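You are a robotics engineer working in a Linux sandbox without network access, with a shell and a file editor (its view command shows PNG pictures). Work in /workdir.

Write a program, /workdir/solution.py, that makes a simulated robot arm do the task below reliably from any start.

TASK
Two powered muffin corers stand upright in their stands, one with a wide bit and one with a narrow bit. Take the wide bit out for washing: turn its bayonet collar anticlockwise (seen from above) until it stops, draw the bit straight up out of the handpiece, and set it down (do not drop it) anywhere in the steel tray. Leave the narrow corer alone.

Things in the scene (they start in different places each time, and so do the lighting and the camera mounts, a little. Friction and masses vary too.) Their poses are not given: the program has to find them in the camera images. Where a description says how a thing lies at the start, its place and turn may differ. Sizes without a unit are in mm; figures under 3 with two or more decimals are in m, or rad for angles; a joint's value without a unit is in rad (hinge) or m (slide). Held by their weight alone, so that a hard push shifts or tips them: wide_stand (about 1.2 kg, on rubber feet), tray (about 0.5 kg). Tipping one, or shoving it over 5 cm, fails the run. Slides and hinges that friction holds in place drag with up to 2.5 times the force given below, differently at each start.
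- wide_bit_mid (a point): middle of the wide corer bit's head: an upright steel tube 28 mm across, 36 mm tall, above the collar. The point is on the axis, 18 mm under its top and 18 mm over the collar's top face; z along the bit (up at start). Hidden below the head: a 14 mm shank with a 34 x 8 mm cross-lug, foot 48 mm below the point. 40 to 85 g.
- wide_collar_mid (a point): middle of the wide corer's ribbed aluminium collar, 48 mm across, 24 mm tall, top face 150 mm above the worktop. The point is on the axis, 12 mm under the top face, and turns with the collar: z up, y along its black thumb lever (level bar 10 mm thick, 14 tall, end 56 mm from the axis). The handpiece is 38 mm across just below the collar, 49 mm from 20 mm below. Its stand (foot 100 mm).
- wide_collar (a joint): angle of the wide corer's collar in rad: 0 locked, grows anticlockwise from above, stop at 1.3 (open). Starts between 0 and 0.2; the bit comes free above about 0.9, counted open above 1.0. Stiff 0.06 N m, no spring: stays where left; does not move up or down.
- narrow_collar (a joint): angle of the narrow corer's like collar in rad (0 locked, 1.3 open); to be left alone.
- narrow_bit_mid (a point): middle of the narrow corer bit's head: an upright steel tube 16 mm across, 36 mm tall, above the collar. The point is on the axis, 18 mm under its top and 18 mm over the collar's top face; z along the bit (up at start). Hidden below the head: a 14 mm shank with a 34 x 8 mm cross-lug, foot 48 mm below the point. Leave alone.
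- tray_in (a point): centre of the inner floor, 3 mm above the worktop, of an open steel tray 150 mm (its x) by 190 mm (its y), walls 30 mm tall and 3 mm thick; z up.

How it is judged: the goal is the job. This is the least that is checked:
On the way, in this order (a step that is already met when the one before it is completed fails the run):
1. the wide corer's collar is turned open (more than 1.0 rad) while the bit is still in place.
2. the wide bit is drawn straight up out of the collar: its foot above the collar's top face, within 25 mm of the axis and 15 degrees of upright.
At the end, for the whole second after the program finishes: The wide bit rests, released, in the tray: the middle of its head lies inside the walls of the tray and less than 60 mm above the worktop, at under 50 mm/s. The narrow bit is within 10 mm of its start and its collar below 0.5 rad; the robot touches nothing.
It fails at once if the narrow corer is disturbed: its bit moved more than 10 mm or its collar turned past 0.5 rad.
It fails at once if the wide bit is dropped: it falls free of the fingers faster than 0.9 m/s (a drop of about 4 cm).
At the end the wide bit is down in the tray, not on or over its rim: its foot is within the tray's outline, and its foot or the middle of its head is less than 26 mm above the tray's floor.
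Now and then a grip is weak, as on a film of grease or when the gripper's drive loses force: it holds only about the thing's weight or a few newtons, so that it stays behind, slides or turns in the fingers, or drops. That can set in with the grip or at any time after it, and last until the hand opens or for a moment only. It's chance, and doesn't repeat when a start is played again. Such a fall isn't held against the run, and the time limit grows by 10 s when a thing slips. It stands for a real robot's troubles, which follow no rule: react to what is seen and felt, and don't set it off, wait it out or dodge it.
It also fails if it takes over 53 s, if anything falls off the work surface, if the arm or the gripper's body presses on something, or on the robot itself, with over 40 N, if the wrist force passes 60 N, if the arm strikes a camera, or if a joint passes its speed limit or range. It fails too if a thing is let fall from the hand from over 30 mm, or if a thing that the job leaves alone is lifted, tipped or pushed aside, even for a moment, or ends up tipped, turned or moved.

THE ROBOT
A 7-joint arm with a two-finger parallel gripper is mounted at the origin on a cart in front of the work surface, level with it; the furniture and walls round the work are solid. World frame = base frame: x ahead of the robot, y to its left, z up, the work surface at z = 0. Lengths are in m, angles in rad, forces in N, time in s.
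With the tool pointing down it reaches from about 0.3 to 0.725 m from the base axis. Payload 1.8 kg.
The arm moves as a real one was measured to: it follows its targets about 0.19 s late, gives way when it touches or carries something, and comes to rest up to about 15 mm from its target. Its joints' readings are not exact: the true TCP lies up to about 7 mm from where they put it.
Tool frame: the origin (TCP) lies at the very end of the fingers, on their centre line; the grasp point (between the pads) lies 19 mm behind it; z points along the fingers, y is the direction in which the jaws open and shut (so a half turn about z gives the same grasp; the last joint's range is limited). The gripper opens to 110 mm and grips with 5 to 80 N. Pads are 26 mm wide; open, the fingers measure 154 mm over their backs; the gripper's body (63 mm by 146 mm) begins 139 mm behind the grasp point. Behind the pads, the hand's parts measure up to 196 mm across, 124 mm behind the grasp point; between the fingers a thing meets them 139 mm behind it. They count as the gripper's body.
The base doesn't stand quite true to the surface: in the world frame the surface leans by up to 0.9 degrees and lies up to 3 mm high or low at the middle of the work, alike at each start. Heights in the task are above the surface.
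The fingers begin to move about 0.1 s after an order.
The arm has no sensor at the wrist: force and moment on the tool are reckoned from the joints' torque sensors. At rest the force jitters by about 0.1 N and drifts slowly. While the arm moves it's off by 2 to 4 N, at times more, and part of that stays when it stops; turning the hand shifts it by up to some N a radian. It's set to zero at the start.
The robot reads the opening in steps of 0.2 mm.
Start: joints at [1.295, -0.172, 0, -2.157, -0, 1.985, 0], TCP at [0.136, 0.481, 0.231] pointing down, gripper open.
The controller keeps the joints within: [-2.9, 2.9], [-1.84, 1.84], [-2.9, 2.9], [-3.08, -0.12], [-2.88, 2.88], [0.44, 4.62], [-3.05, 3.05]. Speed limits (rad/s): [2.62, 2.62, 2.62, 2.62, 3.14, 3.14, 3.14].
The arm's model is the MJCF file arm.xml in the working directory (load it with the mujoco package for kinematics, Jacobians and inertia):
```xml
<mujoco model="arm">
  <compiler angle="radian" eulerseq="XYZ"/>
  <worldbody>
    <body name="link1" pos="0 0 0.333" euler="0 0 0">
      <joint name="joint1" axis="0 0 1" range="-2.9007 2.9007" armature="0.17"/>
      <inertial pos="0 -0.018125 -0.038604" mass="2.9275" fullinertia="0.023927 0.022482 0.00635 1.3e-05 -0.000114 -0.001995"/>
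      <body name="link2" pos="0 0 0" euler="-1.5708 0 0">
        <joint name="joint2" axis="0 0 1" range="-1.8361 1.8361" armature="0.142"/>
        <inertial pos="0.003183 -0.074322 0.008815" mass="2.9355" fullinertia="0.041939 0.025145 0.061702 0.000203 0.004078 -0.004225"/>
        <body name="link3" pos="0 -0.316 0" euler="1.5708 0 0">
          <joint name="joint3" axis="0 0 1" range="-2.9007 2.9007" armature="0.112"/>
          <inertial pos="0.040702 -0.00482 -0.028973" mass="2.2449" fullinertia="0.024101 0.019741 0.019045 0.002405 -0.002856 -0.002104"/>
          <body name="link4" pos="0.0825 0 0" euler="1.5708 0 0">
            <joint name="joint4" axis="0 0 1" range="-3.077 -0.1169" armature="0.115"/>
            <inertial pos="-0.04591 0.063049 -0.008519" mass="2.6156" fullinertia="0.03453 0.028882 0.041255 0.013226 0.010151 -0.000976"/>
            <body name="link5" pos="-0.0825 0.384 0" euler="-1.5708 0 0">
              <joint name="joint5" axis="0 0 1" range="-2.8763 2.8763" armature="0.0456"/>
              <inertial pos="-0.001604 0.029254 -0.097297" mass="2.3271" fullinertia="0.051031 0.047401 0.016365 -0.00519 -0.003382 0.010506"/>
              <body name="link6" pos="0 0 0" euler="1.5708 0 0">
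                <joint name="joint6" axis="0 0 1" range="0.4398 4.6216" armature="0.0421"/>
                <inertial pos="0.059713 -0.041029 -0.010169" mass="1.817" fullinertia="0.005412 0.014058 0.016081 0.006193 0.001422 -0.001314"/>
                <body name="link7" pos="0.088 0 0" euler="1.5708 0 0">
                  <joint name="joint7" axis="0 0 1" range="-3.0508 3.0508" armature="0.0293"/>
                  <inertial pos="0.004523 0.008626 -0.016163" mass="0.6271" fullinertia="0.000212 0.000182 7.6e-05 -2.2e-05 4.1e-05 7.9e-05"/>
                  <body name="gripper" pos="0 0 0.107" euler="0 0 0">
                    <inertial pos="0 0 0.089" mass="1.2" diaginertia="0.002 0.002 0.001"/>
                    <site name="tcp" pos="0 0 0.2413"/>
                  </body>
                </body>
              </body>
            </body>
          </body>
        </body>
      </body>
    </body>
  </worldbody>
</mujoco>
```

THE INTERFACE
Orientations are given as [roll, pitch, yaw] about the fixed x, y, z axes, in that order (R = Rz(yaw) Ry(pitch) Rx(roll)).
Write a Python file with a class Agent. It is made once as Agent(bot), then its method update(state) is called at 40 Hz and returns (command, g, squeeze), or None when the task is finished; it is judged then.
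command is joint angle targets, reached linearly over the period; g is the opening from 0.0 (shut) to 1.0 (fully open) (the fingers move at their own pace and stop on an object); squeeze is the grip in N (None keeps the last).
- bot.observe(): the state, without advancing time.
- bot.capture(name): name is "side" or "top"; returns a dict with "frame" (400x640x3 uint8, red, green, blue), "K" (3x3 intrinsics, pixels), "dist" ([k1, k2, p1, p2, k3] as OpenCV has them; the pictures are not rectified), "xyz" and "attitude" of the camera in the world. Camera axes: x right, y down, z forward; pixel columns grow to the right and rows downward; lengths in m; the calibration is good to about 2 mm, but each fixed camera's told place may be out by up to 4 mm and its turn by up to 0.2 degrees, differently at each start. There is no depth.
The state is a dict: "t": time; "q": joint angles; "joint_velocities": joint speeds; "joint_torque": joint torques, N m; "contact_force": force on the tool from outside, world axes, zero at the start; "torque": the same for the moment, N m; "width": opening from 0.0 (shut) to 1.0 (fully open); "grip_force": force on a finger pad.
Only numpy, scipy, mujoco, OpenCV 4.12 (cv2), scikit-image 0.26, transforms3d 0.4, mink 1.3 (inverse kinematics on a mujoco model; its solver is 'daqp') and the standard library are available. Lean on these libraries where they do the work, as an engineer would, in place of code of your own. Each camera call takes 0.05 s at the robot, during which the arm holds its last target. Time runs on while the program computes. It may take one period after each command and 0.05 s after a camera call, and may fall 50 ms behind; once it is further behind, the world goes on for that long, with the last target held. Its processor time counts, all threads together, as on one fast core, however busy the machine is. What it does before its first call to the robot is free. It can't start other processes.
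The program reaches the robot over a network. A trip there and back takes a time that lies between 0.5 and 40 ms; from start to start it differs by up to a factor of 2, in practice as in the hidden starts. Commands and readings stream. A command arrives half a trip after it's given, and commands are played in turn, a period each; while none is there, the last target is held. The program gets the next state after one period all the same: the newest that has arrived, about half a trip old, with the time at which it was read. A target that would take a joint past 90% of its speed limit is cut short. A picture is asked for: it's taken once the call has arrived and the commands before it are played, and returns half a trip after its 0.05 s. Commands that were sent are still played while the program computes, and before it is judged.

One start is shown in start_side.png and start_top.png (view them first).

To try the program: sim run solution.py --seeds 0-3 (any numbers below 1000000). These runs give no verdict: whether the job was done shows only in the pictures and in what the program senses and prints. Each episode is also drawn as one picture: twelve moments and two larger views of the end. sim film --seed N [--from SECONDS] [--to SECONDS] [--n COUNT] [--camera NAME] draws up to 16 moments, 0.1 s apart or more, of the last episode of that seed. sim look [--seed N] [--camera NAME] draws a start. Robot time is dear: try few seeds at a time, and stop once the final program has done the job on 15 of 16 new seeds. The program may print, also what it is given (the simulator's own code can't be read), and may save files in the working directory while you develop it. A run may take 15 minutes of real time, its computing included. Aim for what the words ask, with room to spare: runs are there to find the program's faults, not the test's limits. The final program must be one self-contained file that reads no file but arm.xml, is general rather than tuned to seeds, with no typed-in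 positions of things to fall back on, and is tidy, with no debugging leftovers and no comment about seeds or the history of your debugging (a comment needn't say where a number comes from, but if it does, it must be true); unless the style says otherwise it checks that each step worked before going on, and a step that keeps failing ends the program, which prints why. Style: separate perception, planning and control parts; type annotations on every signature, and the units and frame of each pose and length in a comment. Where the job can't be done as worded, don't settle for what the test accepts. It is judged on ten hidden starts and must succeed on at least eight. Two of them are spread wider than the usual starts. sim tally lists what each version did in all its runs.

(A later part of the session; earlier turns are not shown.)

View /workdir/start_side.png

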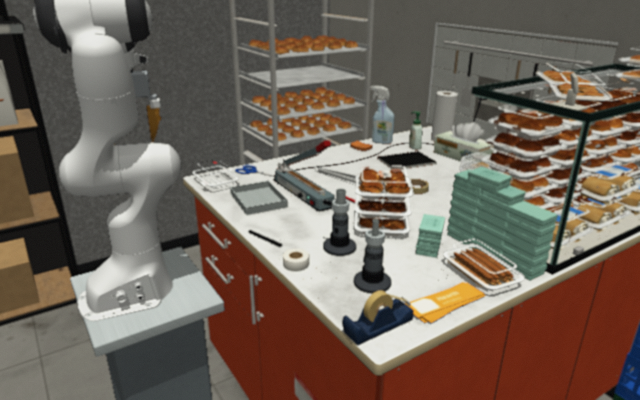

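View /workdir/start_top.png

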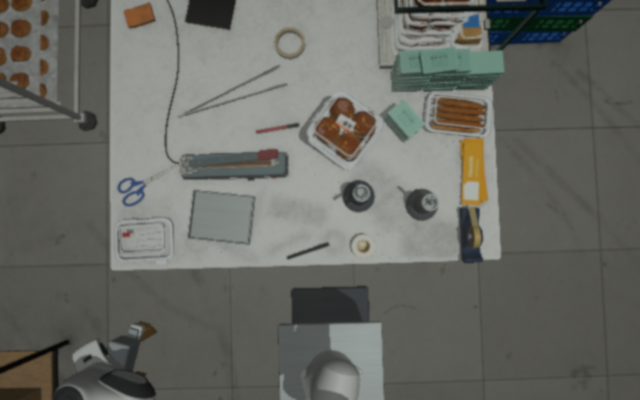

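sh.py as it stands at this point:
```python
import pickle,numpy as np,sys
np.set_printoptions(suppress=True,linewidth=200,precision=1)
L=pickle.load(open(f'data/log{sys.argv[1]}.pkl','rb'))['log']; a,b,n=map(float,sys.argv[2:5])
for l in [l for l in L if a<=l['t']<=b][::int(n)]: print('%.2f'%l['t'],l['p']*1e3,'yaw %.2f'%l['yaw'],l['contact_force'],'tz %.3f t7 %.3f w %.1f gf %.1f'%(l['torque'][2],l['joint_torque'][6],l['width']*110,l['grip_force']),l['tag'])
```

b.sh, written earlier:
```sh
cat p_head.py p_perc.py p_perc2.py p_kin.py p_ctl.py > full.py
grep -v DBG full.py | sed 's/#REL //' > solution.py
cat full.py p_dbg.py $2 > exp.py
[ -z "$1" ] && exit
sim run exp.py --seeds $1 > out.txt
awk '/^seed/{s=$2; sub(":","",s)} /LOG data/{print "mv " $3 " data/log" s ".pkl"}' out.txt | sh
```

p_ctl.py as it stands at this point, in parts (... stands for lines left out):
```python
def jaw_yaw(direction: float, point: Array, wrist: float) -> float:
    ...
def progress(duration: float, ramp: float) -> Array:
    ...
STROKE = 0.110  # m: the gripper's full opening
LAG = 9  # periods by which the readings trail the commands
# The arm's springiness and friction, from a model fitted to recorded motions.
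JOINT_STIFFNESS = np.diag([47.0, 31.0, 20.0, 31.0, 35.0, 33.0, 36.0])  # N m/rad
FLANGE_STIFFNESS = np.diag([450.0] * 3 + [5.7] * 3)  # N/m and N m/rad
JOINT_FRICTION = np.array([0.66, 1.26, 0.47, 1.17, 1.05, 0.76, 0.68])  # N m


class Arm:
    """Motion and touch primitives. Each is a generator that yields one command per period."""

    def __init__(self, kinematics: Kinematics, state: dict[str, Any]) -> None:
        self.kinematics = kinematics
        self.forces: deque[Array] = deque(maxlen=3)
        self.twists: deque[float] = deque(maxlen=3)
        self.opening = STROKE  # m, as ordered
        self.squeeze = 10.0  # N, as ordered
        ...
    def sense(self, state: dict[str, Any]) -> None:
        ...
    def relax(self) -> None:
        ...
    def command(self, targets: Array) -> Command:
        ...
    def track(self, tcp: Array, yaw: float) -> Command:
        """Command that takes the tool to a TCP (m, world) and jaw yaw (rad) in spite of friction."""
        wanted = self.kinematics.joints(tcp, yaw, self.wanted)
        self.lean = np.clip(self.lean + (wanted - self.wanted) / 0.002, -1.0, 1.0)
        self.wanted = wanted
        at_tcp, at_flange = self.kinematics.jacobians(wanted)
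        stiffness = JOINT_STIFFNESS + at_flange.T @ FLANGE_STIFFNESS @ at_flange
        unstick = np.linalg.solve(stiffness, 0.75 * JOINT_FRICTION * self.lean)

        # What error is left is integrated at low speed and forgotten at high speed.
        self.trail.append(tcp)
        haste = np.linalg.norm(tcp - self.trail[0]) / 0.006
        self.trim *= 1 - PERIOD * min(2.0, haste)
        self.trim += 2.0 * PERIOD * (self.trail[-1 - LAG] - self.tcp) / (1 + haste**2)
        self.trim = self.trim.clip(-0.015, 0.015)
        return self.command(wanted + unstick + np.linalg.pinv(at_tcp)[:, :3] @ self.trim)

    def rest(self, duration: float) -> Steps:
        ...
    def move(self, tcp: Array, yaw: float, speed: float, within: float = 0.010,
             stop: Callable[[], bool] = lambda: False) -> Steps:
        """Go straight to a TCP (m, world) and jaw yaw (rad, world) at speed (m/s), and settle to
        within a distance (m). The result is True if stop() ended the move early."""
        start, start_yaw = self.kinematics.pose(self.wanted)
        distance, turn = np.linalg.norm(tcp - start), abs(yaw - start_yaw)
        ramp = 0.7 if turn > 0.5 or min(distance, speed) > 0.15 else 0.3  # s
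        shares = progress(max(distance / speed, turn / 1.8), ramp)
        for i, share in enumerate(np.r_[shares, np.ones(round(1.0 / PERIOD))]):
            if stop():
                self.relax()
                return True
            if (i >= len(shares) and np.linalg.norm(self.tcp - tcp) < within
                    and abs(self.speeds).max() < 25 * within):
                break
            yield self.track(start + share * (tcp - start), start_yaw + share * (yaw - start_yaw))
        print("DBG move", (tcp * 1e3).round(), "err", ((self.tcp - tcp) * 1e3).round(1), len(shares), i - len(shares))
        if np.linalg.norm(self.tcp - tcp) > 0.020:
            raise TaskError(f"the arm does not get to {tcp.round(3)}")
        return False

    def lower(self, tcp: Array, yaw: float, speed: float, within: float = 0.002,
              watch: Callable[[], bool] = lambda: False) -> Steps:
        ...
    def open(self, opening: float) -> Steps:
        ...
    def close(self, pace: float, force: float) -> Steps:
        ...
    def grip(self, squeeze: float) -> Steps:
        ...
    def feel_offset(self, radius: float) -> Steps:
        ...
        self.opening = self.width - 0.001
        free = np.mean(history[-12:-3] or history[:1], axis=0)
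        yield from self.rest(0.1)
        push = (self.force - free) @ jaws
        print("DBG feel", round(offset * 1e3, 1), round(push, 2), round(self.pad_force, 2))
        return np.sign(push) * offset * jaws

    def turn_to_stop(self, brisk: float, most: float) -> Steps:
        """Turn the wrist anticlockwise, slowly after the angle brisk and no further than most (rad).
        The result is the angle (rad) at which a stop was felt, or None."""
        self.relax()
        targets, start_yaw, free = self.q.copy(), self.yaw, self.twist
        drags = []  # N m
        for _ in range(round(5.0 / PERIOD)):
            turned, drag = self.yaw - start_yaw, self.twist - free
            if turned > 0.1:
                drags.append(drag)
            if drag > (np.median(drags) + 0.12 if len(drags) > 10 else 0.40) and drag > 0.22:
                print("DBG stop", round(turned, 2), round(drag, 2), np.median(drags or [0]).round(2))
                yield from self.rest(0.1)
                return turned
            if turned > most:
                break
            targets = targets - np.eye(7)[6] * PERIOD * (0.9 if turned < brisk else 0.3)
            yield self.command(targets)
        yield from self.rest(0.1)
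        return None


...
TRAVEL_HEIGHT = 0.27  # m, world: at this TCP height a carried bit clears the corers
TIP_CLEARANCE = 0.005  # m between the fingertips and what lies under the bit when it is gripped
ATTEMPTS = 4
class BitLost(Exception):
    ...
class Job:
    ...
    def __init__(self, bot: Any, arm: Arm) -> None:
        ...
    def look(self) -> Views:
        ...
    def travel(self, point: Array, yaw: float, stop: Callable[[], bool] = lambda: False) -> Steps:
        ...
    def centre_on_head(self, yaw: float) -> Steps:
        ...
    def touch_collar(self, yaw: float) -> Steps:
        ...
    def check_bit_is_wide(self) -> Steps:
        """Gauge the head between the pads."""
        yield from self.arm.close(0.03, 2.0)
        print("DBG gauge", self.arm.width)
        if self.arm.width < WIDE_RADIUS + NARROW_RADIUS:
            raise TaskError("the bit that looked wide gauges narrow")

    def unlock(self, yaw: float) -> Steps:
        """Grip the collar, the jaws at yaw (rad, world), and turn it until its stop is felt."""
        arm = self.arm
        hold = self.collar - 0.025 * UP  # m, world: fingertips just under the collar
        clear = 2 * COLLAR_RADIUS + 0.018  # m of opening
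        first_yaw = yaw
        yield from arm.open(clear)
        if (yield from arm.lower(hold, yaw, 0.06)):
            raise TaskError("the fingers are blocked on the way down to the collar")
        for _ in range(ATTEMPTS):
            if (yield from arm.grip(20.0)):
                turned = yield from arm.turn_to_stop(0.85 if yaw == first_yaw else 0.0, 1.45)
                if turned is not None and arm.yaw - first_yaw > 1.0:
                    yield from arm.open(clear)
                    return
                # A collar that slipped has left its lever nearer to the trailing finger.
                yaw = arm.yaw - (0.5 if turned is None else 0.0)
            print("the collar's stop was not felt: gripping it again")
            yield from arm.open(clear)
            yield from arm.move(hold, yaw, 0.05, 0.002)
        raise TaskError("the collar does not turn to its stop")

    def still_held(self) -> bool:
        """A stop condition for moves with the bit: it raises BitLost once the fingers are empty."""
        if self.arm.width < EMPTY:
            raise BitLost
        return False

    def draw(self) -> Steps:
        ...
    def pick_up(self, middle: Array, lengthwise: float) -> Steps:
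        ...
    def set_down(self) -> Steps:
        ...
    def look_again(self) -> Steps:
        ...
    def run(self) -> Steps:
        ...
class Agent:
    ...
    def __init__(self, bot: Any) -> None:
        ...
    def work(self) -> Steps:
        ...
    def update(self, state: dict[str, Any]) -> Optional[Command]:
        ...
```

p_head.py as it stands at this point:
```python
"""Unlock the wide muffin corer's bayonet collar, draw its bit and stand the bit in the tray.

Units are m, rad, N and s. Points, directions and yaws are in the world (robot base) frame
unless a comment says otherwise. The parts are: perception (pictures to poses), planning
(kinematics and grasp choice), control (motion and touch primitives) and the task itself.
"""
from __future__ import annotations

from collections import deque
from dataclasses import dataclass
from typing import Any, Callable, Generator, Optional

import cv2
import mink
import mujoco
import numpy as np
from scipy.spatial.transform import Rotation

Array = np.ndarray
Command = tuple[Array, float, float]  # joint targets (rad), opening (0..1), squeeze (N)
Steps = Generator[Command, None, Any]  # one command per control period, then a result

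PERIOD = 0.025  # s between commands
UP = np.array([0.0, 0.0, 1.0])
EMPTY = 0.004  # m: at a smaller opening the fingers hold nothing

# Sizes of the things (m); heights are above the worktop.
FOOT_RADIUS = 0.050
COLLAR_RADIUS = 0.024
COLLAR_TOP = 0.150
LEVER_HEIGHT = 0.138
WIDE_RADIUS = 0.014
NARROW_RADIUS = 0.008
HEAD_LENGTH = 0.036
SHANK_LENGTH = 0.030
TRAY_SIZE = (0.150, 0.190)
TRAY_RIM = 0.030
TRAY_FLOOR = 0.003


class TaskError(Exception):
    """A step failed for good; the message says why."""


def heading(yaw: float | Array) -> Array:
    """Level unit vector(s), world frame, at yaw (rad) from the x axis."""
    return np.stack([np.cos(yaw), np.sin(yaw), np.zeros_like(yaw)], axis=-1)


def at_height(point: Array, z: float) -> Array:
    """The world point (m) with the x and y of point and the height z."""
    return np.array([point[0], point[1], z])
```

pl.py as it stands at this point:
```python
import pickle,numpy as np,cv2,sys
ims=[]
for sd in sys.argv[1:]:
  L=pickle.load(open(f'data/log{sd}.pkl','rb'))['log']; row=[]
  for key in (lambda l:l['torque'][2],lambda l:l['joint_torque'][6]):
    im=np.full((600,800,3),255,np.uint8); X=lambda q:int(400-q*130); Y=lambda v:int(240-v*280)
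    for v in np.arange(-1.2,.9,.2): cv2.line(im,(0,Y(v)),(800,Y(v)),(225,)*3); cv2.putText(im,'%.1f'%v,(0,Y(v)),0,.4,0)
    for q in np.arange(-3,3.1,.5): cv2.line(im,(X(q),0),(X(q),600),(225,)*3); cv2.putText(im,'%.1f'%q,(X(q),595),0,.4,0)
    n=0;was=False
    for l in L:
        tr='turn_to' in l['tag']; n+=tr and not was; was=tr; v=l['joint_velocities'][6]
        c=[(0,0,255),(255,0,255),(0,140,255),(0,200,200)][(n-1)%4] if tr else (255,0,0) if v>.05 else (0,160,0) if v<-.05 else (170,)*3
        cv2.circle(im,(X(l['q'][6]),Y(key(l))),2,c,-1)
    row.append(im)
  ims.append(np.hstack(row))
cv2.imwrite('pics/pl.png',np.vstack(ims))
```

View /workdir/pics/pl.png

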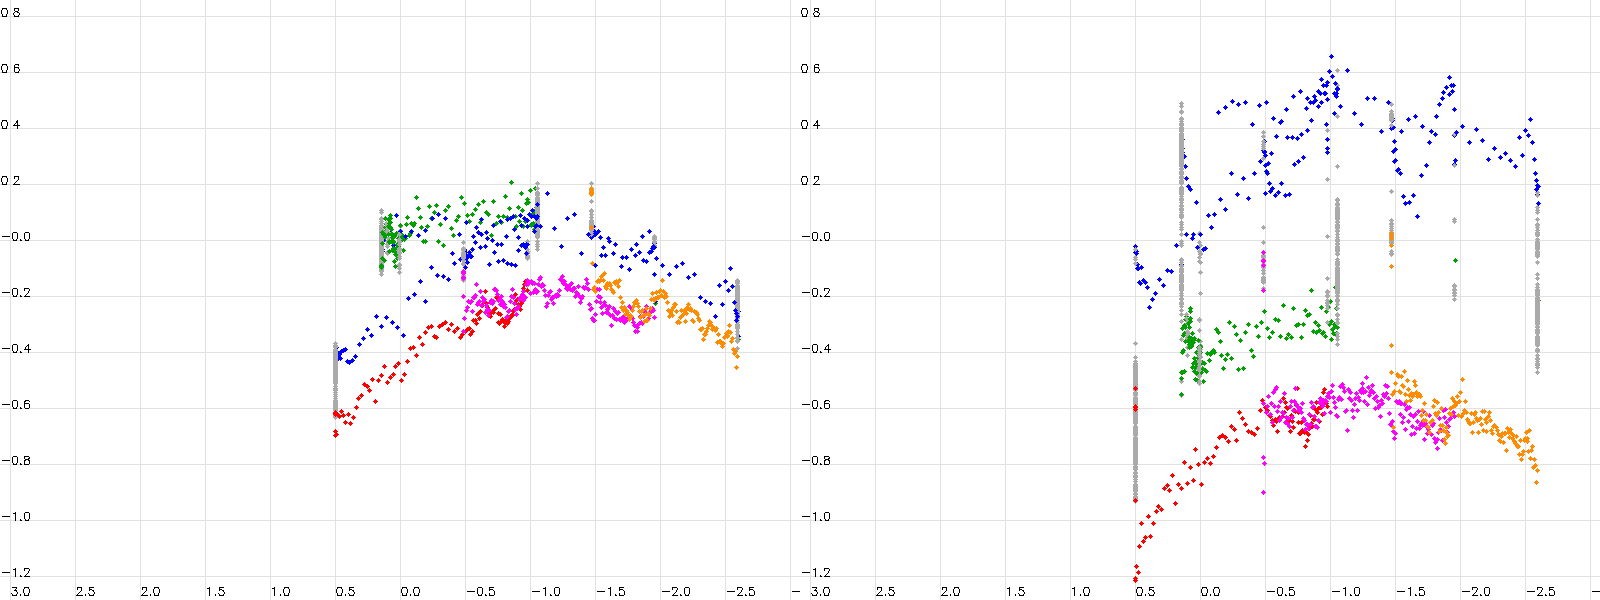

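```bash
cd /workdir; python - <<'E'
s=open('p_ctl.py').read()
s=s.replace('''        at_tcp, at_flange = self.kinematics.jacobians(wanted)
        stiffness = JOINT_STIFFNESS + at_flange.T @ FLANGE_STIFFNESS @ at_flange
        unstick = np.linalg.solve(stiffness, 0.75 * JOINT_FRICTION * self.lean)
''','''        at_tcp, at_flange = self.kinematics.jacobians(wanted)
        unstick = target_shift(at_flange, 0.7 * JOINT_FRICTION * self.lean)
''')
s=s.replace('''

class Arm:''','''

def target_shift(at_flange: Array, torques: Array) -> Array:
    """Shift of the joint targets (rad) that exerts torques (N m), given the flange's Jacobian."""
    return np.linalg.solve(JOINT_STIFFNESS + at_flange.T @ FLANGE_STIFFNESS @ at_flange, torques)


class Turn(Enum):
    """How a turn of the wrist ended."""

    STOPPED = "the stop was felt"
    FULL = "the whole travel was turned in a firm grip"
    SLIPPED = "the grip slipped"


class Arm:''')
a=s.index('    def turn_to_stop'); b=s.index('\n\n# ----',a)
s=s[:a]+'''    def turn_to_stop(self, brisk: float, most: float, press: float) -> Steps:
        """Turn the gripped thing anticlockwise while bearing down on it with press (N), slowly after
        the angle brisk and no further than most (rad). The result is a Turn."""
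        self.relax()
        height, start_yaw = self.tcp[2], self.yaw
        at_tcp, at_flange = self.kinematics.jacobians(self.q)
        load = target_shift(at_flange, at_tcp[:3].T @ (-press * UP))  # rad
        wrist = np.eye(7)[6]
        targets = self.q
        twists: deque[float] = deque(maxlen=20)  # N m: the reading drifts, so only a quick rise counts
        outcome = Turn.STOPPED  # a wrist that gets no further in all this time has met it, too
        for elapsed in np.arange(0.0, 7.0, PERIOD):
            turned = self.yaw - start_yaw
            if height - self.tcp[2] > 0.005 or self.pad_force < 0.4 * self.squeeze:
                print("DBG slip", round(turned, 2), height - self.tcp[2], self.pad_force)
                yield from self.rest(0.2)
                return Turn.SLIPPED
            if elapsed > 0.5:
                twists.append(self.twist)
                rise = self.twist - np.median(twists)
                if rise > (0.17 if turned > max(brisk, 0.15) else 0.35):
                    break
                if turned > most:
                    outcome = Turn.FULL
                    break
                targets = targets - wrist * PERIOD * (0.9 if turned < brisk else 0.3)
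            yield self.command(targets + min(1.0, elapsed / 0.4) * load)
        print("DBG turn", outcome, round(turned, 2), round(rise, 2), round((height - self.tcp[2]) * 1e3, 1))
        targets = np.where(wrist, self.q, targets)
        for share in np.linspace(1.0, 0.0, 8):
            yield self.command(targets + share * load)
        yield from self.rest(0.15)
        return outcome
'''+s[b:]
a=s.index('    def unlock'); b=s.index('    def still_held')
s=s[:a]+'''    def unlock(self, yaw: float, turned: float = 0.0) -> Steps:
        """Grip the collar, the jaws at yaw (rad, world), and turn it on from turned (rad) to its stop.

        By its own weight the stand resists hardly more than the collar does, so it is held down."""
        arm = self.arm
        hold = self.collar - 0.021 * UP  # m, world: fingertips at the collar's lower edge
        clear = 2 * COLLAR_RADIUS + 0.018  # m of opening
        yield from arm.open(clear)
        if (yield from arm.lower(hold, yaw, 0.06)):
            raise TaskError("the fingers are blocked on the way down to the collar")
        for _ in range(ATTEMPTS):
            outcome = Turn.SLIPPED
            if (yield from arm.grip(45.0)):
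                outcome = yield from arm.turn_to_stop(0.85 - turned, COLLAR_TRAVEL + 0.12 - turned, 22.0)
            turned, yaw = turned + arm.yaw - yaw, arm.yaw
            yield from arm.open(clear)
            print(f"collar turned by {turned:.2f} rad: {outcome.value}")
            if outcome is Turn.SLIPPED:
                turned = max(0.0, turned - 0.3)  # the last of the turn may have been lost
            elif turned > COLLAR_OPEN:
                return
            yield from arm.move(hold, yaw, 0.05, 0.002)
        raise TaskError("the collar does not turn to its stop")

'''+s[b:]
s=s.replace('''            if (i >= len(shares) and np.linalg.norm(self.tcp - tcp) < within
                    and abs(self.speeds).max() < 25 * within):''','''            miss = np.linalg.norm((self.tcp - tcp) * [1.0, 1.0, 0.5])  # height matters less
            if i >= len(shares) and miss < within and abs(self.speeds).max() < 25 * within:''')
open('p_ctl.py','w').write(s)
s=open('p_head.py').read()
s=s.replace('from typing','from enum import Enum\nfrom typing').replace('TRAY_FLOOR = 0.003\n','TRAY_FLOOR = 0.003\n\nCOLLAR_TRAVEL = 1.3  # rad from locked to the stop\nCOLLAR_OPEN = 1.0  # rad\n')
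open('p_head.py','w').write(s)
E
cat > df.py <<'E'
import pickle,sys
from full import *
o=[]
for sd in sys.argv[1:]:
    d=pickle.load(open(f'data/log{sd}.pkl','rb'))
    def V(x): v=View.__new__(View); v.__dict__=x; return v
    A,B=[V(x) for x in d['first']],[V(x) for x in d['last']]; g=level_grid(np.arange(.72,.32,-.002),np.arange(.5,-.45,-.002),.014)
    print(sd,find_loose_bit(A,B,Scene(**d['scene'])))
    o.append(np.hstack([B[0].colours(g)[...,::-1]]+[np.repeat(change(a,b,g)[...,None]*800,3,-1) for a,b in zip(A,B)]))
cv2.imwrite('pics/df.png',np.vstack(o).clip(0,255).astype('uint8'))
E
sh b.sh 1-3; grep -v -e fits -e Scene -e ' move' out.txt; python pl.py 1 2; python df.py 1 2 3;  python sh.py 2 15 20 4
```

View /workdir/pics/pl.png

View /workdir/pics/df.png

```text
seed 1: ran (6.67 s, 0.64 s of it while the program computed)
  peaks (forces smoothed over 0.04 s; joint_speed as a share of its limit): {'wrist_N': 2.03, 'joint_speed': 0.46}
  printed:
    0.0 wideness 0.31 -0.03
    0.0 lever 120.0 margin 0.53
    0.0 tray 0.68 0.33
    5.2 giving up: the fingers are blocked on the way down to the bit
    5.4 LOG data/run327784157.pkl
seed 2: ran (34.89 s, 0.7 s of it while the program computed)
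  peaks (forces smoothed over 0.04 s; joint_speed as a share of its limit): {'wrist_N': 21.31, 'joint_speed': 0.56}
  printed:
    0.0 wideness -0.03 -0.38
    0.0 lever 72.0 margin 0.61
    0.0 tray 0.76 0.38
    6.6 feel 6.3 1.81 0.96
    10.2 feel 1.2 1.84 1.53
    11.9 collar [476.3  45.7 150.5] [-4.7 -6.3  0.5]
    13.3 gauge 0.027236199095022628
    16.3 grip 44.3 45.0 [475.7  44.7 127.5]
    18.9 turn Turn.STOPPED 1.25 0.19 1.2
    19.5 collar turned by 1.27 rad: the stop was felt
    21.7 grip 25.3 30.0 [476.6  45.  153.9]
    28.5 floor [0.455  0.2944 0.0358]
    33.1 blobs [148.8  72.9  27.6  11.9   9.7   8.2   0.6   0.    0.    0.    0. ]
    33.1 loose (array([0.45569519, 0.28770994, 0.014     ]), 1.5116721281330194)
    33.1 done: the wide bit is seen in the tray
    33.1 LOG data/run168974204.pkl
seed 3: ran (36.08 s, 0.73 s of it while the program computed)
  peaks (forces smoothed over 0.04 s; joint_speed as a share of its limit): {'wrist_N': 21.13, 'joint_speed': 0.56}
  printed:
    0.0 wideness 0.22 -0.13
    0.0 lever 98.0 margin 0.77
    0.0 tray 0.75 0.36
    7.7 feel 2.5 1.61 0.96
    11.2 feel 3.4 2.19 1.36
    13.0 collar [ 513.3 -280.2  152. ] [-3.7 -2.2  2. ]
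    14.2 gauge 0.026479638009049775
    17.1 grip 44.4 45.0 [ 513.1 -278.2  128.5]
    19.3 turn Turn.STOPPED 1.12 0.26 1.2
    19.9 collar turned by 1.14 rad: the stop was felt
    22.1 grip 25.3 30.0 [ 514.  -280.3  155.5]
    29.6 floor [0.4673 0.222  0.0363]
    34.3 blobs [62.3 33.1 16.5]
    34.3 loose (array([0.4677869 , 0.22235175, 0.014     ]), 1.706195266964162)
    34.3 done: the wide bit is seen in the tray
    34.3 LOG data/run867598755.pkl
seed 1 drawn, picture: /workdir/pics/film_24_1.png
seed 2 drawn, picture: /workdir/pics/film_24_2.png
seed 3 drawn, picture: /workdir/pics/film_24_3.png
3 run
15.00 [473.5  44.3 126.5] yaw -3.45 [-2.3  1.4 -0. ] tz -0.021 t7 0.349 w 66.0 gf 0.0 unlock/lower/move
15.10 [473.5  44.5 126.5] yaw -3.45 [-2.5  1.6  0. ] tz -0.030 t7 0.370 w 66.0 gf 0.0 unlock/lower/move
15.20 [473.6  44.7 126.5] yaw -3.45 [-2.8  1.4 -0. ] tz -0.017 t7 0.408 w 66.0 gf 0.0 unlock/lower/move
15.30 [473.9  44.9 126.9] yaw -3.45 [-2.5  1.6 -0.2] tz -0.045 t7 0.335 w 66.0 gf 0.0 unlock/lower/move
15.40 [474.7  45.2 127.5] yaw -3.45 [-2.   1.5  0.4] tz -0.051 t7 0.361 w 66.0 gf 0.0 unlock/grip/close
15.50 [474.6  45.2 127.3] yaw -3.45 [-2.3  2.   0.7] tz -0.068 t7 -0.115 w 64.1 gf 0.0 unlock/grip/close
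15.60 [474.6  45.2 127.3] yaw -3.45 [-2.4  1.8  0.7] tz -0.064 t7 -0.064 w 60.3 gf 0.0 unlock/grip/close
15.70 [474.6  45.2 127.3] yaw -3.45 [-2.3  1.8  0.8] tz -0.056 t7 -0.072 w 56.4 gf 0.0 unlock/grip/close
15.80 [474.6  45.2 127.3] yaw -3.45 [-2.4  1.9  0.8] tz -0.059 t7 -0.098 w 52.4 gf 0.0 unlock/grip/close
15.90 [474.7  45.1 127.4] yaw -3.45 [0.8 1.2 1.4] tz -0.093 t7 -0.129 w 48.4 gf 1.7 unlock/grip/close
16.00 [475.5  44.8 127.6] yaw -3.45 [0.7 0.9 0.2] tz -0.060 t7 -0.166 w 44.6 gf 24.0 unlock/grip/rest
16.10 [475.8  44.7 127.5] yaw -3.45 [ 0.5  1.4 -0.2] tz -0.034 t7 -0.124 w 44.3 gf 45.0 unlock/grip/rest
16.20 [475.8  44.7 127.5] yaw -3.45 [ 0.5  1.3 -0.2] tz -0.030 t7 -0.082 w 44.3 gf 45.0 unlock/grip/rest
16.30 [475.7  44.7 127.5] yaw -3.45 [ 0.6  1.2 -0.2] tz -0.038 t7 -0.070 w 44.3 gf 45.0 unlock/turn_to_stop
16.40 [475.7  44.7 127.5] yaw -3.45 [0.5 1.3 0.3] tz -0.042 t7 -0.091 w 44.3 gf 45.0 unlock/turn_to_stop
16.50 [475.7  44.6 127.2] yaw -3.45 [1.6 1.4 5.9] tz -0.035 t7 -0.136 w 44.3 gf 45.0 unlock/turn_to_stop
16.60 [475.6  44.6 127. ] yaw -3.45 [ 2.   1.4 11. ] tz -0.040 t7 -0.138 w 44.3 gf 45.0 unlock/turn_to_stop
16.70 [475.7  44.5 126.7] yaw -3.45 [ 2.4  1.4 16.3] tz -0.020 t7 -0.069 w 44.3 gf 45.0 unlock/turn_to_stop
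16.80 [475.6  44.5 126.5] yaw -3.45 [ 2.1  1.2 20.1] tz -0.010 t7 -0.047 w 44.3 gf 45.0 unlock/turn_to_stop
16.90 [475.6  44.5 126.5] yaw -3.45 [ 2.   1.1 20. ] tz -0.042 t7 -0.563 w 44.3 gf 45.0 unlock/turn_to_stop
17.00 [475.6  44.5 126.5] yaw -3.42 [ 2.6  0.7 18.4] tz -0.215 t7 -0.729 w 44.3 gf 45.0 unlock/turn_to_stop
17.10 [475.7  44.5 126.5] yaw -3.36 [ 2.3  0.7 18.3] tz -0.225 t7 -0.641 w 44.3 gf 45.0 unlock/turn_to_stop
17.20 [475.8  44.5 126.5] yaw -3.28 [ 1.7  0.2 17.7] tz -0.184 t7 -0.596 w 44.3 gf 45.0 unlock/turn_to_stop
17.30 [475.9  44.5 126.5] yaw -3.20 [ 2.4 -0.3 17.7] tz -0.185 t7 -0.508 w 44.3 gf 45.0 unlock/turn_to_stop
17.40 [476.   44.5 126.5] yaw -3.11 [ 1.8 -0.3 17.9] tz -0.200 t7 -0.562 w 44.3 gf 45.0 unlock/turn_to_stop
17.50 [476.   44.5 126.5] yaw -3.02 [ 2.9 -1.  17.2] tz -0.163 t7 -0.522 w 44.3 gf 45.0 unlock/turn_to_stop
17.60 [476.1  44.5 126.5] yaw -2.93 [ 2.8 -1.1 18.3] tz -0.189 t7 -0.531 w 44.3 gf 45.0 unlock/turn_to_stop
17.70 [476.2  44.5 126.5] yaw -2.84 [ 3.  -0.9 18.1] tz -0.209 t7 -0.525 w 44.3 gf 45.0 unlock/turn_to_stop
17.80 [476.3  44.5 126.5] yaw -2.75 [ 1.4 -0.6 18.5] tz -0.272 t7 -0.565 w 44.3 gf 45.0 unlock/turn_to_stop
17.90 [476.4  44.5 126.4] yaw -2.66 [ 2.  -0.3 18.2] tz -0.279 t7 -0.612 w 44.3 gf 45.0 unlock/turn_to_stop
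18.00 [476.4  44.5 126.4] yaw -2.57 [ 2.9 -0.3 18.2] tz -0.248 t7 -0.604 w 44.3 gf 45.0 unlock/turn_to_stop
18.10 [476.4  44.5 126.4] yaw -2.48 [ 2.5 -0.3 18.7] tz -0.260 t7 -0.508 w 44.3 gf 45.0 unlock/turn_to_stop
18.20 [476.4  44.5 126.4] yaw -2.43 [ 3.   0.3 19.4] tz -0.296 t7 -0.615 w 44.3 gf 45.0 unlock/turn_to_stop
18.30 [476.4  44.5 126.4] yaw -2.38 [ 2.8  0.7 19.3] tz -0.326 t7 -0.664 w 44.3 gf 45.0 unlock/turn_to_stop
18.40 [476.5  44.5 126.5] yaw -2.35 [ 2.3  0.6 19.3] tz -0.340 t7 -0.702 w 44.3 gf 45.0 unlock/turn_to_stop
18.50 [476.5  44.5 126.4] yaw -2.32 [ 2.3  0.9 18.9] tz -0.361 t7 -0.756 w 44.3 gf 45.0 unlock/turn_to_stop
18.60 [476.5  44.5 126.4] yaw -2.29 [ 2.2  0.8 18.4] tz -0.354 t7 -0.719 w 44.3 gf 45.0 unlock/turn_to_stop
18.70 [476.5  44.5 126.4] yaw -2.26 [ 2.6  0.1 18.7] tz -0.299 t7 -0.640 w 44.3 gf 45.0 unlock/turn_to_stop
18.80 [476.4  44.7 126.4] yaw -2.23 [ 0.1  2.3 19.4] tz -0.424 t7 -0.769 w 44.3 gf 45.0 unlock/turn_to_stop
18.90 [476.4  44.9 126.3] yaw -2.20 [-1.5  1.4 20.2] tz -0.564 t7 -0.975 w 44.3 gf 45.0 unlock/turn_to_stop
19.00 [476.2  44.9 126.2] yaw -2.18 [-1.9  1.3 21.5] tz -0.579 t7 -0.084 w 44.3 gf 45.0 unlock/turn_to_stop
19.10 [476.5  44.9 126.6] yaw -2.18 [-2.6  1.  12.2] tz -0.195 t7 0.187 w 44.3 gf 45.0 unlock/turn_to_stop/rest
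19.20 [476.8  44.9 126.9] yaw -2.18 [-2.7  0.5  2.8] tz -0.186 t7 -0.232 w 44.3 gf 45.0 unlock/turn_to_stop/rest
19.30 [476.8  44.9 126.9] yaw -2.18 [-2.5  0.6  3. ] tz -0.189 t7 -0.217 w 44.3 gf 45.0 unlock/open
19.40 [476.8  44.9 126.9] yaw -2.18 [-3.6  0.2 -0.6] tz -0.171 t7 -0.222 w 53.3 gf 0.0 unlock/open
19.50 [476.7  44.9 126.9] yaw -2.18 [-2.8 -0.1 -0.4] tz -0.165 t7 -0.209 w 64.5 gf 0.0 draw/lower/move
19.60 [476.7  44.9 126.8] yaw -2.18 [-3.   0.3  0. ] tz -0.189 t7 -0.147 w 65.8 gf 0.0 draw/lower/move
19.70 [476.6  44.9 126.5] yaw -2.18 [-3.   0.1 -0.3] tz -0.199 t7 -0.122 w 66.0 gf 0.0 draw/lower/move
19.80 [476.7  44.9 127. ] yaw -2.18 [-2.9  0.1 -0.6] tz -0.193 t7 -0.054 w 66.0 gf 0.0 draw/lower/move
19.90 [476.5  44.9 129.4] yaw -2.18 [-2.8  0.3 -1.5] tz -0.173 t7 -0.043 w 66.0 gf 0.0 draw/lower/move
20.00 [476.2  44.9 134.8] yaw -2.18 [-2.4  0.  -2. ] tz -0.128 t7 0.003 w 66.0 gf 0.0 draw/lower/move
Traceback (most recent call last):
  File "/workdir/df.py", line 8, in <module>
    print(sd,find_loose_bit(A,B,Scene(**d['scene'])))
             ~~~~~~~~~~~~~~^^^^^^^^^^^^^^^^^^^^^^^^^
  File "/workdir/full.py", line 261, in find_loose_bit
    top, side = (change(old, new, grid).astype(np.float32) for old, new in zip(before, after))
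    ^^^^^^^^^
ValueError: not enough values to unpack (expected 2, got 0)
```

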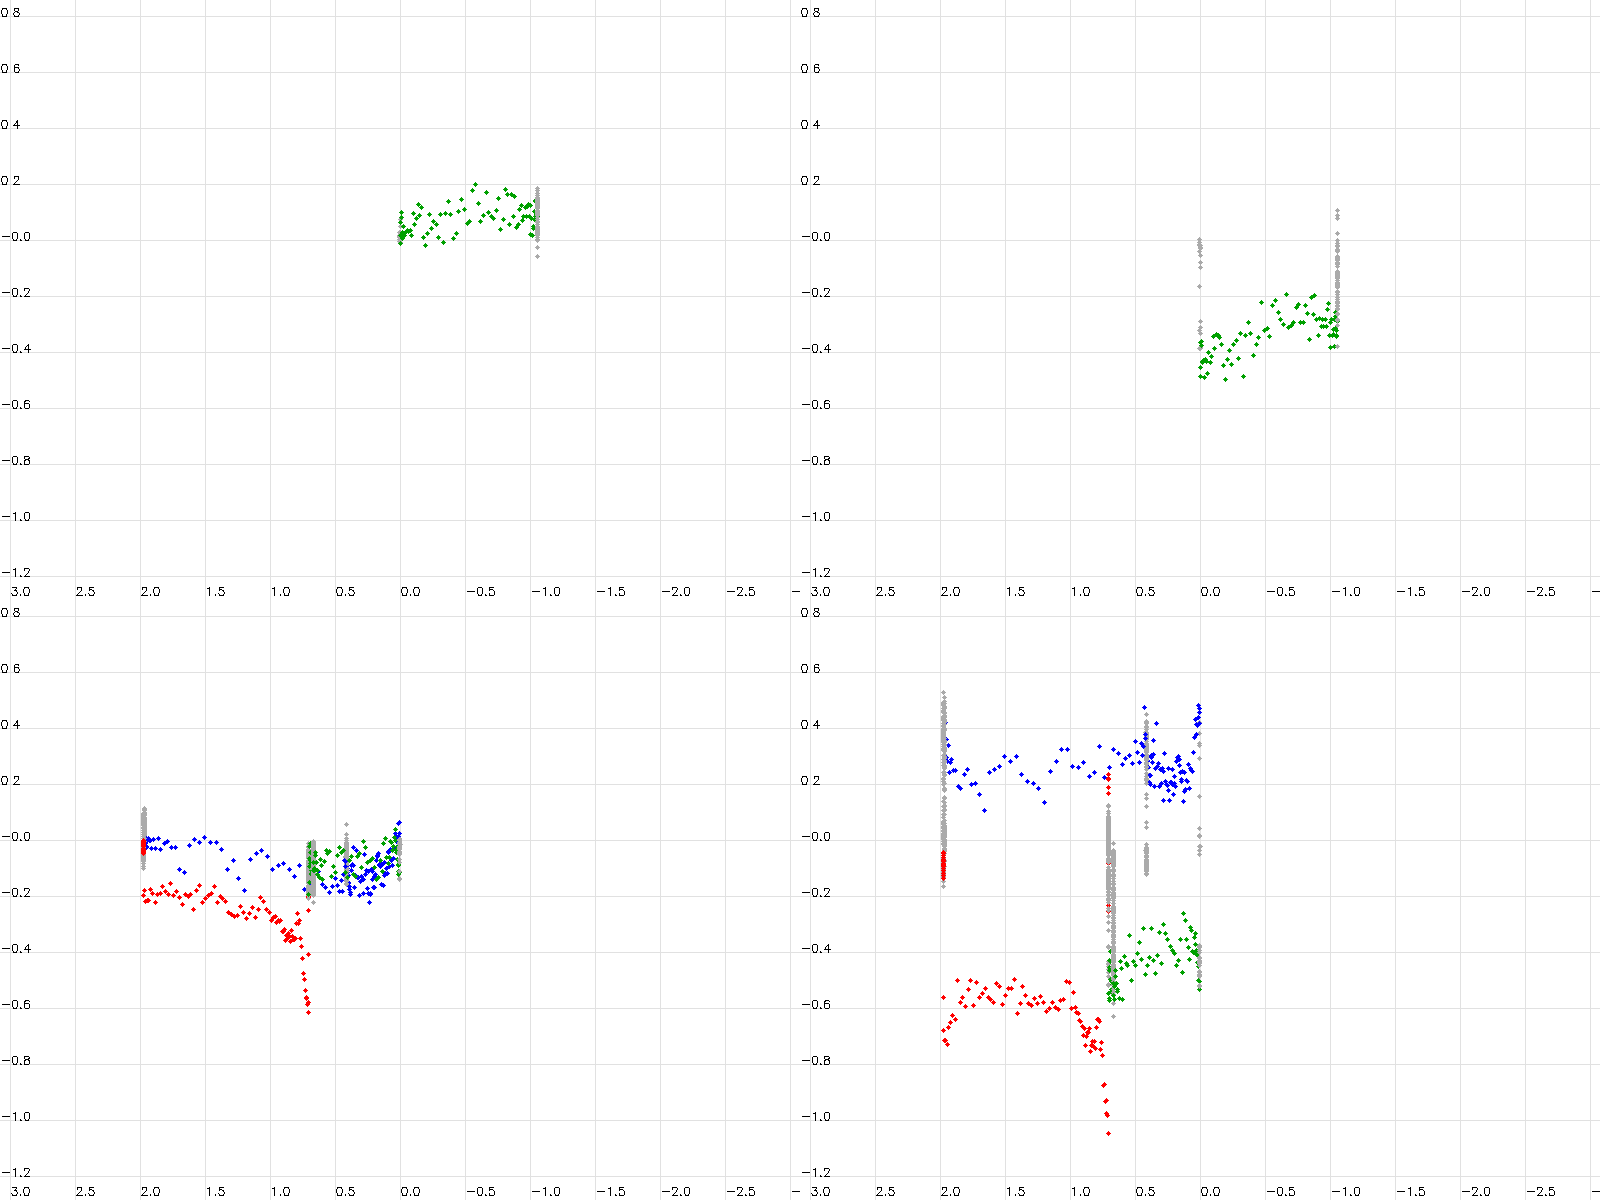

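```text
The path /workdir/pics/df.png does not exist. Please provide a valid path.
```

```bash
cd /workdir; python sh.py 1 4.2 5.4 2; python sh.py 2 11.5 12.3 1; python sh.py 2 27.4 28.8 2; grep -A45 'seed 3: ran' out.txt | grep move; python df.py 2 3
```

View /workdir/pics/df.png

```text
4.21 [ 497.6 -291.5  252.5] yaw -1.04 [-2.9 -0.2  0.2] tz 0.045 t7 -0.166 w 70.0 gf 0.0 centre_on_head/move
4.26 [ 497.8 -291.6  245.7] yaw -1.04 [-3.  -0.3  1.1] tz 0.042 t7 -0.168 w 70.0 gf 0.0 centre_on_head/move
4.31 [ 497.8 -291.7  237.8] yaw -1.04 [-2.8  0.5  0.2] tz 0.101 t7 -0.033 w 70.0 gf 0.0 centre_on_head/move
4.36 [ 497.8 -291.6  229.4] yaw -1.04 [-3.9  0.7 -1.2] tz 0.135 t7 -0.069 w 70.0 gf 0.0 centre_on_head/move
4.41 [ 497.5 -291.5  221.2] yaw -1.04 [-3.4  0.1 -0.9] tz 0.081 t7 -0.075 w 70.0 gf 0.0 centre_on_head/move
4.46 [ 497.1 -291.3  213.7] yaw -1.04 [-3.  -1.  -1.1] tz -0.027 t7 -0.223 w 70.0 gf 0.0 centre_on_head/move
4.51 [ 496.6 -291.   207.8] yaw -1.04 [-2.7 -1.4 -2. ] tz -0.060 t7 -0.266 w 70.0 gf 0.0 centre_on_head/move
4.56 [ 496.2 -290.8  203.6] yaw -1.04 [-2.8 -0.1 -1.9] tz 0.055 t7 -0.162 w 70.0 gf 0.0 centre_on_head/move
4.61 [ 496.  -290.6  201.3] yaw -1.04 [-3.2 -0.4 -0.9] tz 0.040 t7 -0.116 w 70.0 gf 0.0 centre_on_head/lower/move
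4.66 [ 495.9 -290.6  200.5] yaw -1.04 [-3.3 -0.6 -0.6] tz 0.028 t7 -0.146 w 70.0 gf 0.0 centre_on_head/lower/move
4.71 [ 496.  -290.6  200.5] yaw -1.04 [-3.3 -0.4  0.1] tz 0.037 t7 -0.131 w 70.0 gf 0.0 centre_on_head/lower/move
4.76 [ 496.3 -290.8  200.6] yaw -1.04 [-3.3 -0.3  0.1] tz 0.048 t7 -0.133 w 70.0 gf 0.0 centre_on_head/lower/move
4.81 [ 496.5 -290.9  200.7] yaw -1.04 [-3.1 -0.2  0.2] tz 0.050 t7 -0.128 w 70.0 gf 0.0 centre_on_head/lower/move
4.86 [ 496.6 -291.   200.7] yaw -1.04 [-3.1 -0.3  0.5] tz 0.036 t7 -0.186 w 70.0 gf 0.0 centre_on_head/lower/move
4.91 [ 496.8 -291.1  200.7] yaw -1.04 [-3.3 -0.4  0.7] tz 0.023 t7 -0.146 w 70.0 gf 0.0 centre_on_head/lower/move
4.96 [ 497.1 -291.3  200.4] yaw -1.04 [-3.1 -0.7  0.7] tz 0.016 t7 -0.166 w 70.0 gf 0.0 centre_on_head/lower/move
5.01 [ 497.4 -291.5  199.4] yaw -1.04 [-3.  -0.8  0.9] tz 0.002 t7 -0.206 w 70.0 gf 0.0 centre_on_head/lower/move
5.06 [ 497.4 -291.5  197.7] yaw -1.04 [-3.2 -0.3  1.1] tz 0.039 t7 -0.168 w 70.0 gf 0.0 centre_on_head/lower/move
5.11 [ 497.2 -291.4  195.2] yaw -1.04 [-3.   0.   1.6] tz 0.081 t7 -0.166 w 70.0 gf 0.0 centre_on_head/lower/move
5.16 [ 497.  -291.3  192.1] yaw -1.04 [-2.9  0.4  1.9] tz 0.103 t7 -0.058 w 70.0 gf 0.0 
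5.21 [ 496.7 -291.1  188.5] yaw -1.04 [-2.4  0.6  1.6] tz 0.102 t7 -0.137 w 70.0 gf 0.0 
5.26 [ 496.4 -290.9  184.9] yaw -1.04 [-2.2  0.7 -1. ] tz 0.117 t7 0.025 w 70.0 gf 0.0 
5.31 [ 495.6 -290.5  183. ] yaw -1.04 [-2.5  0.7 -0.4] tz 0.116 t7 0.087 w 70.0 gf 0.0 
11.50 [474.2  44.4 160.7] yaw -3.45 [-2.4 -0.6  0. ] tz 0.112 t7 0.319 w 35.9 gf 0.0 touch_collar/lower/move
11.53 [474.1  44.4 160.3] yaw -3.45 [-2.4 -0.4 -0.3] tz 0.096 t7 0.355 w 35.9 gf 0.0 touch_collar/lower/move
11.55 [474.   44.4 159.9] yaw -3.45 [-2.7 -0.3 -0. ] tz 0.110 t7 0.325 w 35.9 gf 0.0 touch_collar/lower/move
11.57 [473.9  44.4 159.4] yaw -3.45 [-2.7  0.  -0.4] tz 0.071 t7 0.242 w 35.9 gf 0.0 touch_collar/lower/move
11.60 [473.8  44.3 158.9] yaw -3.45 [-2.8  0.3 -0.4] tz 0.060 t7 0.234 w 35.9 gf 0.0 touch_collar/lower/move
11.62 [473.8  44.3 158.4] yaw -3.45 [-2.5  0.5 -0.3] tz 0.038 t7 0.230 w 35.9 gf 0.0 touch_collar/lower/move
11.65 [473.7  44.3 157.9] yaw -3.45 [-2.6  0.1 -0.4] tz 0.063 t7 0.263 w 35.9 gf 0.0 touch_collar/lower/move
11.68 [473.7  44.3 157.3] yaw -3.45 [-2.8 -0.2 -0.4] tz 0.099 t7 0.329 w 35.9 gf 0.0 touch_collar/lower/move
11.70 [473.7  44.3 156.7] yaw -3.45 [-2.6 -0.4 -0.1] tz 0.095 t7 0.315 w 35.9 gf 0.0 touch_collar/lower/move
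11.72 [473.7  44.3 156.1] yaw -3.45 [-2.3 -0.1  0.1] tz 0.079 t7 0.291 w 35.9 gf 0.0 touch_collar/lower/move
11.75 [473.6  44.3 155.5] yaw -3.45 [-2.   0.1  0.2] tz 0.051 t7 0.294 w 35.9 gf 0.0 touch_collar/lower/move
11.78 [473.7  44.3 154.8] yaw -3.45 [-1.8  0.1  0.4] tz 0.046 t7 0.306 w 35.9 gf 0.0 touch_collar/lower/move
11.80 [473.7  44.3 154.2] yaw -3.45 [-1.7  0.3  0.8] tz 0.028 t7 0.298 w 35.9 gf 0.0 touch_collar/lower/move
11.82 [473.7  44.3 153.5] yaw -3.45 [-1.8  0.   0.5] tz 0.044 t7 0.341 w 35.9 gf 0.0 touch_collar/lower/move
11.85 [473.7  44.3 152.8] yaw -3.45 [-1.7  0.3  0.4] tz 0.028 t7 0.284 w 35.9 gf 0.0 touch_collar/lower/move
11.88 [473.7  44.3 152.2] yaw -3.45 [-1.9  0.3  0.7] tz 0.043 t7 0.349 w 35.9 gf 0.0 touch_collar/lower/move
11.90 [473.7  44.3 151.5] yaw -3.45 [-2.   0.3  1.1] tz 0.030 t7 0.330 w 35.9 gf 0.3 touch_collar/lower/move
11.93 [473.8  44.3 150.9] yaw -3.45 [-2.5  0.2  2.7] tz 0.049 t7 0.290 w 35.9 gf 1.3 touch_collar/lower/move
11.95 [474.   44.4 150.5] yaw -3.45 [-3.2  0.2  5.6] tz 0.048 t7 0.363 w 35.9 gf 2.8 touch_collar/move
11.97 [474.1  44.4 150.4] yaw -3.45 [-3.3  0.2  6.8] tz 0.032 t7 0.307 w 35.9 gf 3.2 touch_collar/move
12.00 [474.1  44.4 150.4] yaw -3.45 [-3.7  0.   6.9] tz 0.038 t7 0.342 w 35.9 gf 2.8 touch_collar/move
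12.03 [474.1  44.4 150.4] yaw -3.45 [-3.7 -0.   6.6] tz 0.054 t7 0.316 w 35.9 gf 3.0 touch_collar/move
12.05 [474.2  44.4 150.5] yaw -3.45 [-3.3 -0.   5.7] tz 0.053 t7 0.089 w 35.9 gf 2.9 touch_collar/move
12.07 [474.2  44.4 150.7] yaw -3.45 [-3.2 -0.2  4.1] tz 0.048 t7 0.134 w 35.9 gf 2.0 touch_collar/move
12.10 [474.2  44.4 151. ] yaw -3.45 [-2.9  0.2  2.7] tz 0.042 t7 0.183 w 35.9 gf 1.1 touch_collar/move
12.12 [474.2  44.4 151.2] yaw -3.45 [-2.8  0.3  1.5] tz 0.016 t7 0.257 w 35.9 gf 0.7 touch_collar/move
12.15 [474.3  44.4 151.4] yaw -3.45 [-2.8  0.5  1.2] tz 0.019 t7 0.202 w 35.9 gf 0.4 touch_collar/move
12.18 [474.3  44.4 151.5] yaw -3.45 [-2.1  0.5  1. ] tz 0.015 t7 0.306 w 35.9 gf 0.3 touch_collar/move
12.20 [474.3  44.4 151.5] yaw -3.45 [-2.5  0.3  0.7] tz 0.035 t7 0.353 w 35.9 gf 0.3 touch_collar/move
12.22 [474.3  44.4 151.5] yaw -3.45 [-2.2  0.3  0.4] tz 0.041 t7 0.337 w 35.9 gf 0.3 touch_collar/move
12.25 [474.3  44.4 151.5] yaw -3.45 [-2.2  0.4  0.9] tz 0.027 t7 0.390 w 35.9 gf 0.3 touch_collar/move
12.28 [474.3  44.4 151.5] yaw -3.45 [-2.3  0.3  0.6] tz 0.033 t7 0.396 w 35.9 gf 0.3 touch_collar/move
12.30 [474.3  44.4 151.5] yaw -3.45 [-2.2  0.4  0.6] tz 0.027 t7 0.438 w 35.9 gf 0.3 touch_collar/move
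27.40 [455.8 295.2  73. ] yaw -1.66 [-2.7 -2.8 -0.5] tz -0.172 t7 -0.392 w 25.3 gf 30.0 set_down/lower/move
27.45 [455.9 295.3  71.3] yaw -1.66 [-2.6 -3.2 -0.3] tz -0.154 t7 -0.380 w 25.3 gf 30.0 set_down/lower/move
27.50 [455.9 295.3  69.4] yaw -1.66 [-2.3 -2.9 -0.2] tz -0.146 t7 -0.387 w 25.3 gf 30.0 set_down/lower/move
27.55 [455.8 295.2  67.4] yaw -1.66 [-2.3 -2.9 -0.5] tz -0.133 t7 -0.361 w 25.3 gf 30.0 set_down/lower/move
27.60 [455.7 295.1  65.2] yaw -1.66 [-2.5 -2.7 -0.6] tz -0.153 t7 -0.389 w 25.3 gf 30.0 set_down/lower/move
27.65 [455.5 295.   63.1] yaw -1.66 [-2.1 -2.1 -0. ] tz -0.121 t7 -0.398 w 25.3 gf 30.0 set_down/lower/move
27.70 [455.4 294.9  61. ] yaw -1.66 [-1.8 -1.4 -0.4] tz -0.105 t7 -0.341 w 25.3 gf 30.0 set_down/lower/move
27.75 [455.3 294.8  59.1] yaw -1.66 [-1.7 -1.2 -0.4] tz -0.118 t7 -0.322 w 25.3 gf 30.0 set_down/lower/move
27.80 [455.2 294.7  57.2] yaw -1.66 [-1.5 -1.1 -0.3] tz -0.098 t7 -0.354 w 25.3 gf 30.0 set_down/lower/move
27.85 [455.2 294.7  55.5] yaw -1.66 [-2.  -1.9 -0.6] tz -0.134 t7 -0.371 w 25.3 gf 30.0 set_down/lower/move
27.90 [455.1 294.7  53.8] yaw -1.66 [-2.  -1.9 -0.2] tz -0.137 t7 -0.401 w 25.3 gf 30.0 set_down/lower/move
27.95 [455.1 294.6  52.3] yaw -1.66 [-1.9 -1.4 -0.4] tz -0.131 t7 -0.341 w 25.3 gf 30.0 set_down/lower/move
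28.00 [455.1 294.6  50.7] yaw -1.66 [-1.4 -1.3 -0.7] tz -0.092 t7 -0.327 w 25.3 gf 30.0 set_down/lower/move
28.05 [455.  294.6  49.2] yaw -1.66 [-1.4 -1.  -1.3] tz -0.087 t7 -0.276 w 25.3 gf 30.0 set_down/lower/move
28.10 [455.  294.6  47.7] yaw -1.66 [-1.2 -1.1 -0.9] tz -0.079 t7 -0.304 w 25.3 gf 30.0 set_down/lower/move
28.15 [455.  294.5  46.3] yaw -1.66 [-0.7 -0.7 -0.5] tz -0.048 t7 -0.261 w 25.3 gf 30.0 set_down/lower/move
28.20 [455.  294.5  44.8] yaw -1.66 [-1.3 -1.  -0. ] tz -0.093 t7 -0.326 w 25.3 gf 30.0 set_down/lower/move
28.25 [455.  294.5  43.3] yaw -1.66 [-1.8 -1.5 -0.4] tz -0.120 t7 -0.325 w 25.3 gf 30.0 set_down/lower/move
28.30 [454.9 294.4  41.7] yaw -1.66 [-1.7 -1.6 -0.6] tz -0.094 t7 -0.355 w 25.3 gf 30.0 set_down/lower/move
28.35 [454.9 294.4  40.2] yaw -1.66 [-1.5 -1.4 -0.2] tz -0.096 t7 -0.309 w 25.3 gf 30.0 set_down/lower/move
28.40 [454.9 294.4  38.7] yaw -1.66 [-1.6 -1.5 -0.2] tz -0.112 t7 -0.306 w 25.3 gf 30.0 set_down/lower/move
28.45 [454.9 294.4  37.2] yaw -1.66 [-1.2 -1.6 -0.6] tz -0.062 t7 -0.314 w 25.3 gf 30.0 set_down/lower/move
28.50 [455.  294.4  35.8] yaw -1.66 [-3.2 -3.5 13.3] tz -0.059 t7 -0.261 w 25.3 gf 30.0 set_down/rest
28.55 [455.6 294.9  36. ] yaw -1.66 [-1.5 -2.3  3.5] tz -0.039 t7 -0.209 w 25.3 gf 30.0 set_down/rest
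28.60 [455.7 294.9  36. ] yaw -1.66 [-1.5 -2.2  3.3] tz -0.060 t7 -0.113 w 25.3 gf 30.0 set_down/rest
28.65 [455.7 294.9  36. ] yaw -1.66 [-1.3 -2.2  3.4] tz -0.036 t7 -0.085 w 25.3 gf 30.0 set_down/rest
28.70 [455.7 294.9  36. ] yaw -1.66 [-1.5 -2.5  3.7] tz -0.036 t7 -0.078 w 25.3 gf 30.0 set_down/rest
28.75 [455.7 294.9  36. ] yaw -1.66 [-1.4 -2.3  3.6] tz -0.035 t7 -0.067 w 25.3 gf 30.0 set_down/rest
28.80 [455.7 294.9  36. ] yaw -1.66 [-1.3 -2.4  3.6] tz -0.033 t7 -0.045 w 25.3 gf 30.0 set_down
    3.8 move [ 517. -278.  270.] err [-4.6 -1.7 -6.7] 112 3
    4.6 move [ 517. -278.  206.] err [ 0.1  0.6 -2.9] 28 5
    5.5 move [ 517. -278.  168.] err [-0.8  1.  -1.1] 33 5
    5.8 move [ 517. -278.  168.] err [-0.4  0.8 -2.1] 12 0
    9.8 move [ 517. -280.  168.] err [-0.3  0.2 -0.4] 62 9
    11.8 move [ 513. -280.  165.] err [ 1.5  1.2 -0.5] 14 2
    13.8 move [ 513. -280.  157.] err [ 0.1  1.  -3.3] 15 18
    16.2 move [ 513. -280.  131.] err [-1.4  1.5 -2.8] 26 39
    20.7 move [ 513. -280.  157.] err [ 0.7 -0.4 -2.7] 28 5
    23.4 move [ 514. -280.  198.] err [-0.1 -0.1 -5.9] 48 0
    24.1 move [ 514. -280.  270.] err [ -0.6   0.3 -10. ] 30 1
    26.1 move [468. 224. 270.] err [-8.1 -2.  -4.6] 78 0
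    27.7 move [468. 224.  81.] err [-1.9 -2.3 -5.3] 57 9
    31.8 move [468. 222. 240.] err [-1.1  0.2  1.1] 50 0
    33.5 move [136. 481. 270.] err [-3.  -4.9 -2.8] 69 0
    34.2 move [136. 481. 232.] err [-0.2 -1.9 -2.4] 21 7
DBG blobs [1.489e+02 5.180e+01 2.810e+01 2.370e+01 1.530e+01 8.200e+00 6.900e+00
 1.500e+00 1.000e-01 0.000e+00 0.000e+00 0.000e+00]
2 (array([0.45570829, 0.28766309, 0.014     ]), 1.510713818974427)
DBG blobs [61.1 33.8 16.6  0.8]
3 (array([0.46788669, 0.22218697, 0.014     ]), 1.69743139633581)
```

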